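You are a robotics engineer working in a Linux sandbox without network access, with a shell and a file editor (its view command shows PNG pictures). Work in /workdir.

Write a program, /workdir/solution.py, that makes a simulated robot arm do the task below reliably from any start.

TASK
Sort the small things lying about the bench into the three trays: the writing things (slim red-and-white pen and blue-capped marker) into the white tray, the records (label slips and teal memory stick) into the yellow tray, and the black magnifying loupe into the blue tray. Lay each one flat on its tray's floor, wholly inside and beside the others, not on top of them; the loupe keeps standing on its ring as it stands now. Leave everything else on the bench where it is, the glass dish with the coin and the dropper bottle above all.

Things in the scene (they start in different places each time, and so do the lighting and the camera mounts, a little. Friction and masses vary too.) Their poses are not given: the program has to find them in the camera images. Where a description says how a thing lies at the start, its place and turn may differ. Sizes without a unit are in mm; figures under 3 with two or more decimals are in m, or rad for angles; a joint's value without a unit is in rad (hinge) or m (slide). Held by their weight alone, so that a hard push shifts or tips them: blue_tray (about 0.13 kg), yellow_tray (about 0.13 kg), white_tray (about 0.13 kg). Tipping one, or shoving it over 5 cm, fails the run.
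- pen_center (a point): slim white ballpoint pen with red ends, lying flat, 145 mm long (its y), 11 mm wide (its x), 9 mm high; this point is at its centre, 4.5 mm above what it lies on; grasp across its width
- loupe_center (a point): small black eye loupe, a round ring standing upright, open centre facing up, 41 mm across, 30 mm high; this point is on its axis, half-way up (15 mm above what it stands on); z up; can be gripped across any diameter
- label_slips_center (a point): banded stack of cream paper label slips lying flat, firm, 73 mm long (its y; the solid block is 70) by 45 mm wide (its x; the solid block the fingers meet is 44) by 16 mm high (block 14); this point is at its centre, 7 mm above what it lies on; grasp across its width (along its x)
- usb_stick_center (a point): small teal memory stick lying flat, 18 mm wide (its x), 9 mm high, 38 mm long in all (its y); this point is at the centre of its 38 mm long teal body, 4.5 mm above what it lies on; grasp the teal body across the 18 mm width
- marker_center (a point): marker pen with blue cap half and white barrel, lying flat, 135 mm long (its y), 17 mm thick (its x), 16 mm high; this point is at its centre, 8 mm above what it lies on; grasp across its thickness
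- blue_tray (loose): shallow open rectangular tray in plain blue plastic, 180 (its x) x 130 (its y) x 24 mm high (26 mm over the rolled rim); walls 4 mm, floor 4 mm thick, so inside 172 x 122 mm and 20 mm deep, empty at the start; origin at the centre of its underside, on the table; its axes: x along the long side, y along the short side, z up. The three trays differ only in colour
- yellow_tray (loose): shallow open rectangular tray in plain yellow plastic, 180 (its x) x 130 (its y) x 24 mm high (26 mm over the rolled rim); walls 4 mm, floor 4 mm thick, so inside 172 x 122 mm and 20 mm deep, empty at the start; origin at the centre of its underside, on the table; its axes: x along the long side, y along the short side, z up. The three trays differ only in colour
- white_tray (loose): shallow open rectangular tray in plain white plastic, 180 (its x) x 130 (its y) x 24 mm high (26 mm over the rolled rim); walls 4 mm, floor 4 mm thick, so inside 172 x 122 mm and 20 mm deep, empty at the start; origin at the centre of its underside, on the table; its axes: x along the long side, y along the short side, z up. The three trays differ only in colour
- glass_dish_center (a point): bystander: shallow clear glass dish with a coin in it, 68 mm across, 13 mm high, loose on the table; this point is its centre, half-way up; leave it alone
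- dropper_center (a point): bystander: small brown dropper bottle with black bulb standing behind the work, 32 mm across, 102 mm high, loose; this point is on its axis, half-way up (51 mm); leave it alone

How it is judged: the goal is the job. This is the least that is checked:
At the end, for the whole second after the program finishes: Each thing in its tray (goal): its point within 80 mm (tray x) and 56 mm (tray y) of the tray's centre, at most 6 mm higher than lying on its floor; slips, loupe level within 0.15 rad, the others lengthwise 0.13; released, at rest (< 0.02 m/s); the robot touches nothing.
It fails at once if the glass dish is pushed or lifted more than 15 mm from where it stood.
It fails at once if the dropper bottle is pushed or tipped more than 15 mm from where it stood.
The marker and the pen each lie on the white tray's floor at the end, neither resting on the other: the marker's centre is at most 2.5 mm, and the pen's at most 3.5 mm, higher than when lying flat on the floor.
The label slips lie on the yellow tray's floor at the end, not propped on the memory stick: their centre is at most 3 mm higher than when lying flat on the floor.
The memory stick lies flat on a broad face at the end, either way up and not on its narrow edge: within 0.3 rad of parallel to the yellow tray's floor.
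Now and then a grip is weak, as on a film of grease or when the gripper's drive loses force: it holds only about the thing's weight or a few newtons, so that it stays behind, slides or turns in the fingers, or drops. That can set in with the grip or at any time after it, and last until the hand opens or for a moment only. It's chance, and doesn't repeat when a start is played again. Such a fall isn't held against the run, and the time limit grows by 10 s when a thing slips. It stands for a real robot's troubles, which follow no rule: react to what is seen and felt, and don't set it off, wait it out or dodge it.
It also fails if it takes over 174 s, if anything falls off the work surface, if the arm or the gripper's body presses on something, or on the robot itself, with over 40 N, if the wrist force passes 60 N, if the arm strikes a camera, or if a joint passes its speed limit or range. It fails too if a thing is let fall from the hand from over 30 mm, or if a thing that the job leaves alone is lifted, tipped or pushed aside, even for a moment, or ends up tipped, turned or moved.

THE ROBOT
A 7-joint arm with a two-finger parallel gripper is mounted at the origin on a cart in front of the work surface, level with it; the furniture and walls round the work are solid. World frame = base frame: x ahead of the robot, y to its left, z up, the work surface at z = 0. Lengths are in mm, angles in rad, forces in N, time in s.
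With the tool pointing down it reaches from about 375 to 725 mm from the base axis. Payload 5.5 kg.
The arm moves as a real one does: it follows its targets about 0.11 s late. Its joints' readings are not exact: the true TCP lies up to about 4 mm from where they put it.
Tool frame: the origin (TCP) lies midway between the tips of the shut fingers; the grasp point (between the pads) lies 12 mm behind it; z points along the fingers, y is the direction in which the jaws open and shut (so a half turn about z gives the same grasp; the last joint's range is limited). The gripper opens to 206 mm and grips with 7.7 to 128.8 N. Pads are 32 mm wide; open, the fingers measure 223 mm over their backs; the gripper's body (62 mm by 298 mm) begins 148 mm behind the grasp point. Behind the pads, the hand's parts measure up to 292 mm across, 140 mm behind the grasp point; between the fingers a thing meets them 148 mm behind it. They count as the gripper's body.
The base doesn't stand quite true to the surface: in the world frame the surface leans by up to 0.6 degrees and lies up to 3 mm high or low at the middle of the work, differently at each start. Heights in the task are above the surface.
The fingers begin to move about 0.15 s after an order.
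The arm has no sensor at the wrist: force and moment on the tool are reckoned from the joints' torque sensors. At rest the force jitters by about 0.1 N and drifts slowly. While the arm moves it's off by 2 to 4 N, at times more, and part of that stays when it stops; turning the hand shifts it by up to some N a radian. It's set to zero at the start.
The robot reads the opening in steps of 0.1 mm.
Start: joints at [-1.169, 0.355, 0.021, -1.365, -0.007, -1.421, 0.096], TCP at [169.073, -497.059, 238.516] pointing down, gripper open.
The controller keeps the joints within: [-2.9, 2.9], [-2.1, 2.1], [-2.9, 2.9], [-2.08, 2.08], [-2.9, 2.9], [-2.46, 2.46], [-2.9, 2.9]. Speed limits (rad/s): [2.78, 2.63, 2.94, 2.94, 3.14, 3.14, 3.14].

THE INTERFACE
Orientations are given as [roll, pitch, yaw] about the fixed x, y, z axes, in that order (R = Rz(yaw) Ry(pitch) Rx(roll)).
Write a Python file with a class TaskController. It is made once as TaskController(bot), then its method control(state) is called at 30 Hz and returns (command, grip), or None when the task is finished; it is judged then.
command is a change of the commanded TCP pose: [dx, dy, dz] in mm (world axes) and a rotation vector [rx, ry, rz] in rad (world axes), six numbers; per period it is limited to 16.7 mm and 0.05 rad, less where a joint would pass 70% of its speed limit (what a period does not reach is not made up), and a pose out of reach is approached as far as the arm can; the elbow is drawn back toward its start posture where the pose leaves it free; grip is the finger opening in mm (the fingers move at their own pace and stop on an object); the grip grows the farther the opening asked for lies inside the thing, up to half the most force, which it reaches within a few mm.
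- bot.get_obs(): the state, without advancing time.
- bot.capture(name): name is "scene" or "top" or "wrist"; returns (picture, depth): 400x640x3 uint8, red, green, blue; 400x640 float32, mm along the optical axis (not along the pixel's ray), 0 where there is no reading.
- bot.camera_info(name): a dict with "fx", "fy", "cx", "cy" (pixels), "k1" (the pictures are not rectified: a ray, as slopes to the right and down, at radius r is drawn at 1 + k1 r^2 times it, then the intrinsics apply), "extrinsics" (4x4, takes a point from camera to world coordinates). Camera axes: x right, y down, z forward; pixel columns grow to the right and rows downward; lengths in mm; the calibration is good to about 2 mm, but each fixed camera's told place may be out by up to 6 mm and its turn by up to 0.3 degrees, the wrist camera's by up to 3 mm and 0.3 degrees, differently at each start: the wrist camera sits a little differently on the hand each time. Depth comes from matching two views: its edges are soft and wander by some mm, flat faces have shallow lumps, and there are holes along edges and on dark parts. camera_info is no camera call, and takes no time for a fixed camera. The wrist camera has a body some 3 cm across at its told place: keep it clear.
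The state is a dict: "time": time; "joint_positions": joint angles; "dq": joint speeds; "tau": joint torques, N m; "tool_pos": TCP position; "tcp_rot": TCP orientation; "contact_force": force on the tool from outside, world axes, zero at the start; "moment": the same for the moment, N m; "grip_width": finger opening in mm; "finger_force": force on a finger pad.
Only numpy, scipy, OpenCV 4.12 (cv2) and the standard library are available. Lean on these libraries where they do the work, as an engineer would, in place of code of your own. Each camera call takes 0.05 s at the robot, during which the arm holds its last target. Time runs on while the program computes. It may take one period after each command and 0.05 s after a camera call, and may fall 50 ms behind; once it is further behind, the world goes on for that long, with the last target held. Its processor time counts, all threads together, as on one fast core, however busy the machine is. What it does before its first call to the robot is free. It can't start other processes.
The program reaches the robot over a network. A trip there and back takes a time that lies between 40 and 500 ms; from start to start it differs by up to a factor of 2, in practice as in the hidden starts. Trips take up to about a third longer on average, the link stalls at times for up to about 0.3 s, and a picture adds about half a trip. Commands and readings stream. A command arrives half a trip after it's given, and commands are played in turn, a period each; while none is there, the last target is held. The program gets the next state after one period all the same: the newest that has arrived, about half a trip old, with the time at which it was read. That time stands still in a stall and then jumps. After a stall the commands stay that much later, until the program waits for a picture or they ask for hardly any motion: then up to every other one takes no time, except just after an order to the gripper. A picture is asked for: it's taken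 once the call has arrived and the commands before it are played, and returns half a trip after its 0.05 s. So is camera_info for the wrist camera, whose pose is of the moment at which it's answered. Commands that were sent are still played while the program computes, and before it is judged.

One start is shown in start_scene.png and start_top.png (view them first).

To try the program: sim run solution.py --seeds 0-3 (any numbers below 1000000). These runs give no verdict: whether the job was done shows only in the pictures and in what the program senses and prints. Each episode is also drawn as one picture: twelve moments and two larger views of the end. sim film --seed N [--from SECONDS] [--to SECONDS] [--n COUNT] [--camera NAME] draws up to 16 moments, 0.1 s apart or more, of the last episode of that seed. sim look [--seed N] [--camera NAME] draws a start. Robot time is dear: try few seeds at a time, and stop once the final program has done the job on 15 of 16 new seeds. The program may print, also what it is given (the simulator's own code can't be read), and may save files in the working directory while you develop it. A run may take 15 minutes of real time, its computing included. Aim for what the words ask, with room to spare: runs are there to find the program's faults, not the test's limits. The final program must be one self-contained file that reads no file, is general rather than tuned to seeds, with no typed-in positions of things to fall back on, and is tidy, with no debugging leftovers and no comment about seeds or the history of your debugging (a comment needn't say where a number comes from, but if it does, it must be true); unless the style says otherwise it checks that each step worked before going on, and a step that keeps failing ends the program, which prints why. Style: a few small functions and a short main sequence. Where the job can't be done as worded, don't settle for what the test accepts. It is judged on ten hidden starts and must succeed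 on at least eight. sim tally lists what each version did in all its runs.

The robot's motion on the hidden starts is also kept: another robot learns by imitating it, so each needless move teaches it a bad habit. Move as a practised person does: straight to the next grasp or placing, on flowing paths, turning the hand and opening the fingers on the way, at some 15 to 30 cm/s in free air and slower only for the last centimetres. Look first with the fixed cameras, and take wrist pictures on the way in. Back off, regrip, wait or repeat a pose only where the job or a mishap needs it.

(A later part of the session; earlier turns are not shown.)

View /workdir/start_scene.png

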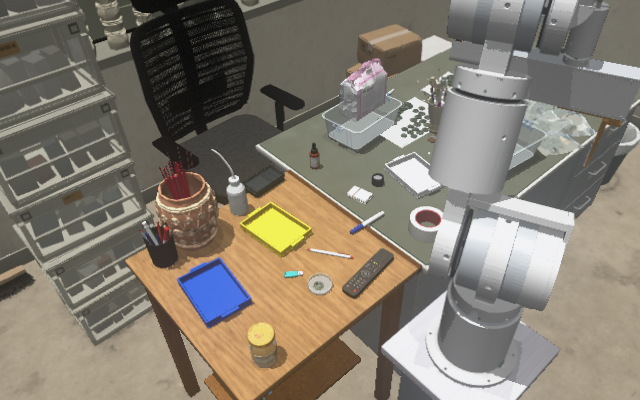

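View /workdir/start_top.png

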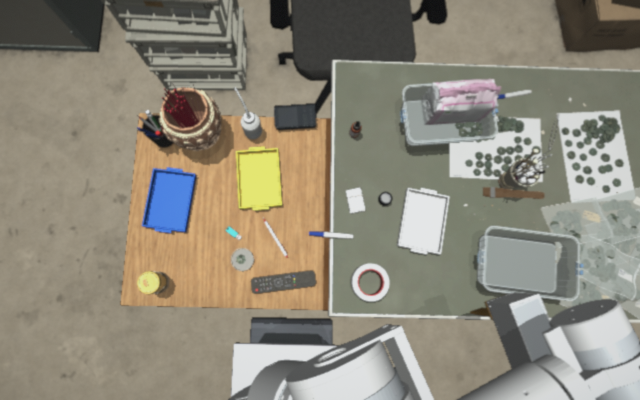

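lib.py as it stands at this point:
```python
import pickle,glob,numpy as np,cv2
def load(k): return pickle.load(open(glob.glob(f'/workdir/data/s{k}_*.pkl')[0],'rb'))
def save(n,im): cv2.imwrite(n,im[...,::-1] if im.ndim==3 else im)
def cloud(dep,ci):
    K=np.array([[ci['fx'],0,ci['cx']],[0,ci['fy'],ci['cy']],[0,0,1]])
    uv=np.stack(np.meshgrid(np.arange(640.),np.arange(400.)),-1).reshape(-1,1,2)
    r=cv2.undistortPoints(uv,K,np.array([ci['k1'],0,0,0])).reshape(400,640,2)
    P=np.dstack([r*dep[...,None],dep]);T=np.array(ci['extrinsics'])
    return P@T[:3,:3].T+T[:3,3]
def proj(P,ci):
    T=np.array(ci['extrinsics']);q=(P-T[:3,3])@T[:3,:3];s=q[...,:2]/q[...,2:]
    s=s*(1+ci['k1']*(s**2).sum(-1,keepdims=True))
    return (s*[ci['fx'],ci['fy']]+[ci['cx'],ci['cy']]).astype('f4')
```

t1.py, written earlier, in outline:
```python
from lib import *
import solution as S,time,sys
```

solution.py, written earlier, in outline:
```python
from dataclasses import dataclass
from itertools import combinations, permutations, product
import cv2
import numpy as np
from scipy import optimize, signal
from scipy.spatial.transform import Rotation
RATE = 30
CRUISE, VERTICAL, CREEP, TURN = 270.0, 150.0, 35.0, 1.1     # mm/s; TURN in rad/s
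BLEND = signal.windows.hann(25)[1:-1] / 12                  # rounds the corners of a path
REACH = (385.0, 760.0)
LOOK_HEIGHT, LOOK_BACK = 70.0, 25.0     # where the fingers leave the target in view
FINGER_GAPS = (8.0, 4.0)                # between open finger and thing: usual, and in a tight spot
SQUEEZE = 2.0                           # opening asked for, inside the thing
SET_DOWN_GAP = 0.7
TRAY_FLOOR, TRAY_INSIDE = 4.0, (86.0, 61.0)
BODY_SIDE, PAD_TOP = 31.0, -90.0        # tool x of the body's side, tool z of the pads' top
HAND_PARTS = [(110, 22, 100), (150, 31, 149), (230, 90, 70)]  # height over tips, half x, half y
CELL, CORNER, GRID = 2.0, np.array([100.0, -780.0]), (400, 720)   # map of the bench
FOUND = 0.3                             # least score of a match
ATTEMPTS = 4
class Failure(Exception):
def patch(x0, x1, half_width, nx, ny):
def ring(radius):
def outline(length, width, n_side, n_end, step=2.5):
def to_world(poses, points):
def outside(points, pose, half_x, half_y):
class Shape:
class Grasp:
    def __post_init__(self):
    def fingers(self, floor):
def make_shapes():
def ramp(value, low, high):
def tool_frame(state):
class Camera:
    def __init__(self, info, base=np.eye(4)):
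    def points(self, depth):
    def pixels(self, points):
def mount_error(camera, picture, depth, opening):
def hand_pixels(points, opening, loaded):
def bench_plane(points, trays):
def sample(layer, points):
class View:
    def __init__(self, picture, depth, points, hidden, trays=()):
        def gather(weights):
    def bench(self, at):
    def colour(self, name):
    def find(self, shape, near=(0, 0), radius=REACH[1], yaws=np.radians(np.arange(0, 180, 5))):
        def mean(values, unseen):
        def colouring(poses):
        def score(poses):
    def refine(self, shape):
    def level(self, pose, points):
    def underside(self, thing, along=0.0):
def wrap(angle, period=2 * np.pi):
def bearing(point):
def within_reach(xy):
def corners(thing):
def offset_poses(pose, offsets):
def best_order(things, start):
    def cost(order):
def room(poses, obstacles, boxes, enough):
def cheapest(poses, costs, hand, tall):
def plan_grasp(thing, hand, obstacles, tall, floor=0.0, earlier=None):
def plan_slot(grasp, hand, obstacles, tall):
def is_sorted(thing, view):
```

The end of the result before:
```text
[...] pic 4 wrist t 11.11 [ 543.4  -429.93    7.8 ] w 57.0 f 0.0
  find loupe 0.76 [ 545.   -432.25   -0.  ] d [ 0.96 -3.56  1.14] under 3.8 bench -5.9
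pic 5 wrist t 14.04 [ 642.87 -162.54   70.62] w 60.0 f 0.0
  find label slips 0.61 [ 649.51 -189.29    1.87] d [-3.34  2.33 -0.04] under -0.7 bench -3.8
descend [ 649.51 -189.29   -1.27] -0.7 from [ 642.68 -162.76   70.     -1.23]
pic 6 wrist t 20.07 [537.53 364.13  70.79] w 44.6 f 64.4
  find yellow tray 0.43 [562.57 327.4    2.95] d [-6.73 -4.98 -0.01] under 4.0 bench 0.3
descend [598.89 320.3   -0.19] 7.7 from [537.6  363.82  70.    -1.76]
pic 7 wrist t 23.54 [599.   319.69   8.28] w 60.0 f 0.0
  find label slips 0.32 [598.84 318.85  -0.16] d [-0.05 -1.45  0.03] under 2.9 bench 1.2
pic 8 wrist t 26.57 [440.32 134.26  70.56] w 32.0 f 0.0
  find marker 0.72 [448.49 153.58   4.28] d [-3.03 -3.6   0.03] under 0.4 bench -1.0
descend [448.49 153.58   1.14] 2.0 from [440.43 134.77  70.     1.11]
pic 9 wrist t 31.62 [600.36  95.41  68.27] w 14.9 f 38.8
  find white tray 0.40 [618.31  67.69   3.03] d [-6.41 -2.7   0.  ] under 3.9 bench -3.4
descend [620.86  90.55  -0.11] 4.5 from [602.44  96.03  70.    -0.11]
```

```bash
cd /workdir; cat runs/350321/log.txt; awk 'NR%6==0' runs/350321/trace.txt; echo; awk '$1>30.3 && NR%2' runs/316022/trace.txt; sim film --seed 1 --from 4.5 --n 2
cat > rp.py <<'E'
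from lib import *
import solution as S
from t1 import draw
def wv(r,n,trays=(),loaded=False):
    L=lambda f:pickle.load(open(f'runs/{r}/{f}.pkl','rb'))
    ci,st=L('info_wrist');c=S.Camera(ci,S.tool_frame(st));_,p,st=L('p00');c.mount[:3,3]-=S.mount_error(c,*p,st['grip_width'])
    _,(im,dep),st=L('p%02d'%n);P=c.points(dep);h=S.hand_pixels(P,st['grip_width'],loaded)
    return S.View(im,dep,cv2.transform(P,S.tool_frame(st)[:3]),h,trays),st,im
def top(r):
    L=lambda f:pickle.load(open(f'runs/{r}/{f}.pkl','rb'))
    c=S.Camera(L('info_top')[0]);im,dep=L('p01')[1];v=S.View(im,dep,c.points(dep),False);tr,th=S.make_shapes()
    for s in tr+th: s.pose=v.find(s)
    return v,tr,th
def crop(v,st,lo,hi,R=100):
    c=((st['tool_pos'][:2]-S.CORNER)/2)[::-1]
    h=cv2.applyColorMap(np.nan_to_num((v.height-lo)/(hi-lo)*255).clip(0,255).astype('u1'),cv2.COLORMAP_TURBO)[...,::-1].copy();h[np.isnan(v.height)]=0
    return np.vstack([cv2.resize(cv2.getRectSubPix(x,(2*R,2*R),tuple(c))[::-1,::-1],(400,400)) for x in (np.nan_to_num(v.rgb).astype('u1'),h)])
E
python3 - <<'E'
from rp import *
o=[]
for r,n in [(311456,2),(311456,3),(333363,4),(316022,9),(316022,7)]:
    _,tr,th=top(r);v,st,im=wv(r,n,tr);print(v.plane*[1e3,1e3,1],st['tool_pos'],st['tcp_rot']*1e3,st['dq']*1e3);o.append(crop(v,st,-3,7))
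save('a.png',np.hstack(o))
E
```

View /workdir/a.png

View /workdir/pics/film_25_1.png

```text
pic 0 wrist t 0.38 [ 169.1  -496.98  238.34] w 205.5 f 0.0
pic 1 top t 0.66 [ 169.14 -497.07  238.4 ] w 205.5 f 0.0
  find white tray 0.44 [566.79 399.87   0.01] d None under 3.7 bench 0.8
  find yellow tray 0.44 [ 590.29 -317.25   -0.04] d None under 3.2 bench -0.1
  find blue tray 0.51 [639.27  -4.75   0.17] d None under 3.6 bench -0.2
  find pen 0.55 [522.94 123.71   2.6 ] d None under -3.6 bench 0.9
  find marker 0.57 [ 475.03 -114.03    1.75] d None under -1.8 bench 1.0
  find label slips 0.62 [605.45 260.74   1.62] d None under 0.3 bench 0.4
  find memory stick 0.50 [ 630.86 -159.7     2.87] d None under -1.7 bench -0.3
  find loupe 0.61 [ 551.83 -158.6    -0.02] d None under -1.3 bench 0.4
1.13 168.96 -496.67 238.80 -1.24 32.00 169.14 -497.07 238.40 205.55 0.00 -0.05 0.48 -0.11 -1.17 0.36 0.02 -1.37 -0.01 -1.42 0.10
1.33 168.96 -496.67 246.99 -1.24 32.00 169.18 -497.17 238.48 198.59 0.00 -0.13 0.56 -0.20 -1.17 0.36 0.02 -1.36 -0.01 -1.42 0.10
1.52 168.96 -496.67 268.80 -1.24 32.00 169.14 -497.13 241.58 152.69 0.00 0.24 0.03 -1.11 -1.17 0.36 0.02 -1.36 -0.01 -1.43 0.10
1.73 168.96 -496.67 298.10 -1.24 32.00 170.49 -496.65 256.41 101.54 0.00 0.64 0.10 -1.80 -1.17 0.35 0.03 -1.32 -0.01 -1.47 0.10
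1.93 168.96 -496.67 328.10 -1.24 32.00 170.24 -496.70 284.12 48.15 0.00 0.66 0.44 -1.14 -1.18 0.34 0.04 -1.26 -0.01 -1.54 0.10
2.12 168.96 -496.67 358.10 -1.24 32.00 170.37 -497.35 313.46 32.31 0.00 0.16 0.05 -1.51 -1.19 0.34 0.05 -1.18 -0.02 -1.62 0.10
2.33 168.96 -496.67 388.10 -1.24 32.00 170.26 -497.11 345.91 31.99 0.00 0.02 0.82 -1.78 -1.20 0.34 0.07 -1.09 -0.02 -1.71 0.11
2.51 168.98 -496.65 418.10 -1.24 32.00 170.07 -496.83 374.83 31.99 0.00 -0.76 1.70 -1.65 -1.21 0.34 0.09 -1.01 -0.03 -1.79 0.11
2.73 171.18 -493.68 448.25 -1.24 32.00 169.84 -496.44 407.35 31.99 0.00 -0.28 1.13 -2.11 -1.22 0.36 0.12 -0.89 -0.05 -1.89 0.12
2.93 183.58 -476.93 477.16 -1.25 32.00 169.96 -495.57 438.56 31.99 0.00 -1.06 0.39 -1.25 -1.23 0.38 0.16 -0.76 -0.07 -2.00 0.13
3.13 208.42 -443.39 501.62 -1.26 32.00 173.46 -488.73 468.19 31.99 0.00 -1.06 -0.15 -0.75 -1.23 0.40 0.20 -0.63 -0.09 -2.11 0.16
3.33 237.95 -403.51 522.32 -1.28 32.00 192.03 -464.85 492.20 31.99 0.00 -2.12 -0.93 -0.83 -1.18 0.40 0.24 -0.55 -0.11 -2.19 0.24
3.53 267.79 -363.22 542.38 -1.29 32.00 220.57 -425.96 513.00 31.99 0.00 0.71 0.85 -1.75 -1.10 0.38 0.26 -0.51 -0.12 -2.26 0.34
3.73 297.63 -322.93 562.43 -1.31 32.00 248.80 -386.54 532.96 31.99 0.00 -0.10 0.75 -1.64 -1.01 0.36 0.30 -0.47 -0.14 -2.32 0.46
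3.93 327.47 -282.64 582.49 -1.32 32.00 277.85 -344.16 556.69 31.99 0.00 0.13 1.24 0.47 -0.91 0.36 0.37 -0.37 -0.20 -2.42 0.60
4.12 357.31 -242.35 602.54 -1.34 32.00 308.32 -318.15 566.41 31.99 0.00 1.94 0.03 -1.14 -0.97 0.33 0.69 -0.38 -0.32 -2.46 0.75
4.33 387.15 -202.06 622.20 -1.35 32.00 314.65 -303.54 570.90 31.99 0.00 -1.70 -0.39 -0.89 -1.23 0.26 1.13 -0.52 -0.36 -2.46 0.91
4.53 416.99 -161.77 634.33 -1.36 32.00 327.11 -286.70 576.54 31.99 0.00 -1.61 -3.16 -1.64 -1.46 0.24 1.51 -0.61 -0.35 -2.46 1.10
4.73 445.39 -123.41 629.66 -1.38 32.00 351.52 -245.27 583.82 31.99 0.00 -1.28 -0.52 0.04 -1.46 0.21 1.64 -0.64 -0.33 -2.46 1.27
4.93 464.42 -97.71 618.76 -1.39 32.00 379.73 -199.09 584.95 31.99 0.00 -0.96 0.11 -0.20 -1.33 0.21 1.64 -0.64 -0.33 -2.46 1.39

30.31 571.78 107.49 70.00 0.14 14.00 526.38 129.54 74.84 14.87 38.79 -1.24 -1.82 -0.60 0.39 0.54 -0.10 -1.57 0.06 -1.03 -0.25
30.38 579.86 104.48 70.00 0.07 14.00 535.41 126.22 74.88 14.87 38.78 -0.96 -2.61 -0.10 0.39 0.55 -0.11 -1.54 0.07 -1.04 -0.19
30.44 586.93 101.83 70.00 0.01 14.00 544.50 122.90 74.97 14.87 38.79 -1.00 -2.76 0.45 0.38 0.57 -0.12 -1.51 0.07 -1.05 -0.13
30.49 592.70 99.67 70.00 -0.03 14.00 551.31 120.43 75.05 14.87 38.79 -0.67 -2.36 0.15 0.38 0.59 -0.12 -1.49 0.08 -1.06 -0.09
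30.57 596.99 98.07 70.00 -0.07 14.00 561.49 116.68 75.14 14.87 38.79 -1.24 -2.49 0.17 0.37 0.61 -0.13 -1.46 0.09 -1.07 -0.02
30.64 599.84 97.01 70.00 -0.09 14.00 571.52 113.01 75.20 14.87 38.79 -1.55 -2.53 0.32 0.36 0.63 -0.14 -1.42 0.09 -1.09 0.04
30.71 601.46 96.40 70.00 -0.10 14.00 580.03 109.89 75.24 14.87 38.79 -1.92 -1.84 -0.45 0.35 0.64 -0.14 -1.40 0.10 -1.10 0.10
30.75 602.19 96.13 70.00 -0.11 14.00 584.97 108.07 75.25 14.87 38.79 -1.12 -1.65 -0.78 0.35 0.65 -0.15 -1.38 0.10 -1.11 0.13
30.82 602.41 96.04 70.00 -0.11 14.00 592.72 105.21 75.23 14.87 38.80 -1.15 -2.90 -0.09 0.34 0.67 -0.15 -1.35 0.10 -1.12 0.18
30.90 602.44 96.03 70.00 -0.11 14.00 598.59 102.96 75.18 14.87 38.79 -0.30 -2.05 -0.87 0.33 0.68 -0.15 -1.33 0.10 -1.13 0.22
30.98 602.44 96.03 70.00 -0.11 14.00 602.40 100.75 75.25 14.87 38.80 -0.32 -1.57 -1.69 0.33 0.68 -0.15 -1.32 0.10 -1.13 0.24
31.03 602.44 96.03 70.00 -0.11 14.00 603.91 98.99 75.28 14.87 38.81 0.32 -1.23 -0.22 0.32 0.69 -0.15 -1.32 0.10 -1.14 0.26
31.10 602.44 96.03 70.00 -0.11 14.00 604.00 97.74 74.68 14.87 38.81 -1.23 -1.82 -0.68 0.32 0.69 -0.15 -1.32 0.10 -1.14 0.27
31.16 602.44 96.03 70.00 -0.11 14.00 604.07 97.62 74.13 14.87 38.81 -1.21 -1.34 -0.16 0.32 0.69 -0.14 -1.32 0.10 -1.14 0.27
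31.72 602.45 96.03 69.99 -0.11 14.00 600.42 95.30 68.36 14.87 38.80 -0.20 -2.35 0.07 0.30 0.69 -0.11 -1.33 0.08 -1.14 0.29
31.77 602.53 96.01 69.89 -0.11 14.00 600.56 95.29 68.68 14.87 38.80 -0.52 -2.44 -0.04 0.30 0.69 -0.11 -1.33 0.08 -1.14 0.29
31.85 602.86 95.91 69.46 -0.11 14.00 600.81 95.33 69.25 14.87 38.80 -0.57 -2.50 -0.09 0.30 0.69 -0.11 -1.33 0.08 -1.14 0.29
31.92 603.70 95.66 68.39 -0.11 14.00 601.02 95.36 69.71 14.87 38.80 -0.84 -2.54 -0.25 0.30 0.69 -0.11 -1.33 0.08 -1.14 0.29
31.98 605.22 95.20 66.32 -0.11 14.00 601.46 95.42 70.02 14.87 38.80 -0.77 -2.51 -0.58 0.30 0.69 -0.11 -1.33 0.08 -1.14 0.29
32.05 607.43 94.55 62.97 -0.11 14.00 602.13 95.19 70.38 14.87 38.80 -1.09 -2.83 -0.30 0.30 0.68 -0.11 -1.33 0.08 -1.14 0.29
32.11 610.15 93.74 58.16 -0.11 14.00 602.66 95.09 70.62 14.87 38.80 -1.09 -3.09 -0.29 0.30 0.68 -0.11 -1.33 0.07 -1.14 0.29
32.18 613.05 92.87 51.92 -0.11 14.00 603.09 95.49 70.36 14.87 38.80 -1.67 -3.03 0.31 0.29 0.68 -0.10 -1.33 0.07 -1.13 0.29
32.25 615.77 92.06 44.57 -0.11 14.00 603.74 95.80 69.72 14.87 38.80 -1.55 -2.60 -0.16 0.29 0.68 -0.10 -1.33 0.07 -1.13 0.30
32.31 618.00 91.40 36.71 -0.11 14.00 605.12 95.71 69.34 14.87 38.80 -2.03 -2.60 0.24 0.29 0.68 -0.09 -1.33 0.07 -1.13 0.30
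32.38 619.55 90.94 29.00 -0.11 14.00 607.21 94.78 67.38 14.87 38.80 -1.50 -2.76 1.78 0.28 0.69 -0.09 -1.33 0.06 -1.13 0.30
32.45 620.41 90.68 22.04 -0.11 14.00 608.98 93.47 62.64 14.87 38.81 -2.09 -2.54 2.28 0.27 0.69 -0.08 -1.33 0.06 -1.12 0.30
32.51 620.76 90.58 16.24 -0.11 14.00 611.17 92.42 56.66 14.87 38.80 -1.82 -2.91 2.36 0.27 0.70 -0.08 -1.33 0.06 -1.11 0.30
32.58 620.85 90.55 11.79 -0.11 14.00 614.27 91.50 48.50 14.87 38.80 -0.79 -2.76 2.12 0.26 0.72 -0.07 -1.32 0.05 -1.10 0.30
32.65 620.86 90.55 8.68 -0.11 14.00 617.45 90.72 38.67 14.87 38.80 -1.28 -2.46 0.16 0.26 0.73 -0.07 -1.32 0.05 -1.09 0.30
32.72 620.86 90.55 6.71 -0.11 14.00 620.52 90.48 30.80 14.87 38.80 -0.93 -2.57 -0.09 0.25 0.74 -0.06 -1.32 0.05 -1.07 0.30
32.78 620.86 90.55 5.58 -0.11 14.00 622.96 90.49 24.02 14.87 38.80 -0.28 -2.66 -0.38 0.25 0.75 -0.06 -1.33 0.05 -1.06 0.30
32.85 620.86 90.55 4.98 -0.11 14.00 623.22 90.38 17.95 14.87 38.80 0.44 -2.77 -0.55 0.25 0.76 -0.06 -1.33 0.05 -1.05 0.30
32.89 620.86 90.55 4.68 -0.11 14.00 622.51 90.27 14.64 14.87 38.80 -0.13 -3.01 -0.76 0.25 0.76 -0.06 -1.34 0.04 -1.04 0.30
32.97 620.86 90.55 4.57 -0.11 14.00 620.91 90.13 10.03 14.87 38.80 -0.32 -2.16 -0.64 0.25 0.77 -0.05 -1.34 0.04 -1.03 0.30
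33.05 620.86 90.55 4.55 -0.11 14.00 620.23 90.19 7.20 14.87 38.80 -0.42 -2.24 0.13 0.25 0.77 -0.05 -1.35 0.04 -1.03 0.30
33.12 620.86 90.55 4.55 -0.11 32.00 620.61 90.34 6.29 14.87 38.81 -0.03 -2.29 0.86 0.25 0.77 -0.05 -1.35 0.04 -1.03 0.30
33.18 620.86 90.55 4.55 -0.11 32.00 621.16 90.42 5.92 14.87 38.79 -0.20 -2.40 2.76 0.24 0.77 -0.04 -1.35 0.04 -1.02 0.30
33.22 620.86 90.55 4.55 -0.11 32.00 621.31 90.43 5.76 14.87 38.78 -0.33 -2.48 3.36 0.24 0.77 -0.04 -1.35 0.03 -1.02 0.30
33.31 620.86 90.55 4.70 -0.11 32.00 621.40 90.41 5.45 14.87 38.95 -9.02 0.64 36.99 0.24 0.77 -0.04 -1.35 0.03 -1.02 0.31
picture: /workdir/pics/part_1_1.png
[-1.82 -6.13 -5.84] [577.92 120.63 413.81] [3140.14   -0.32  360.24] [12.91  7.65 -9.76  4.59  6.26 -0.43 -3.79]
[-0.55 -5.29 -4.1 ] [603.77 130.47  -4.85] [3141.27    0.17  461.9 ] [ 0.46 -0.1   0.26  0.55 -0.38 -0.47 -1.05]
[-14.52  10.2    8.62] [ 532.1  -172.78   70.1 ] [3140.09    1.63 -514.53] [ 3.91 10.85  0.13 12.84  3.94  2.22 -2.81]
[-9.07 10.21  1.52] [600.36  95.41  68.27] [3140.33    5.88 -111.96] [-6.65  0.15  7.13 -1.67 -3.57 -0.72  4.46]
[-4.3   9.87  0.6 ] [599.   319.69   8.28] [3141.05   -0.5  -192.97] [ 2.2   1.18 -2.71  6.34  2.01  0.23 -3.77]
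```

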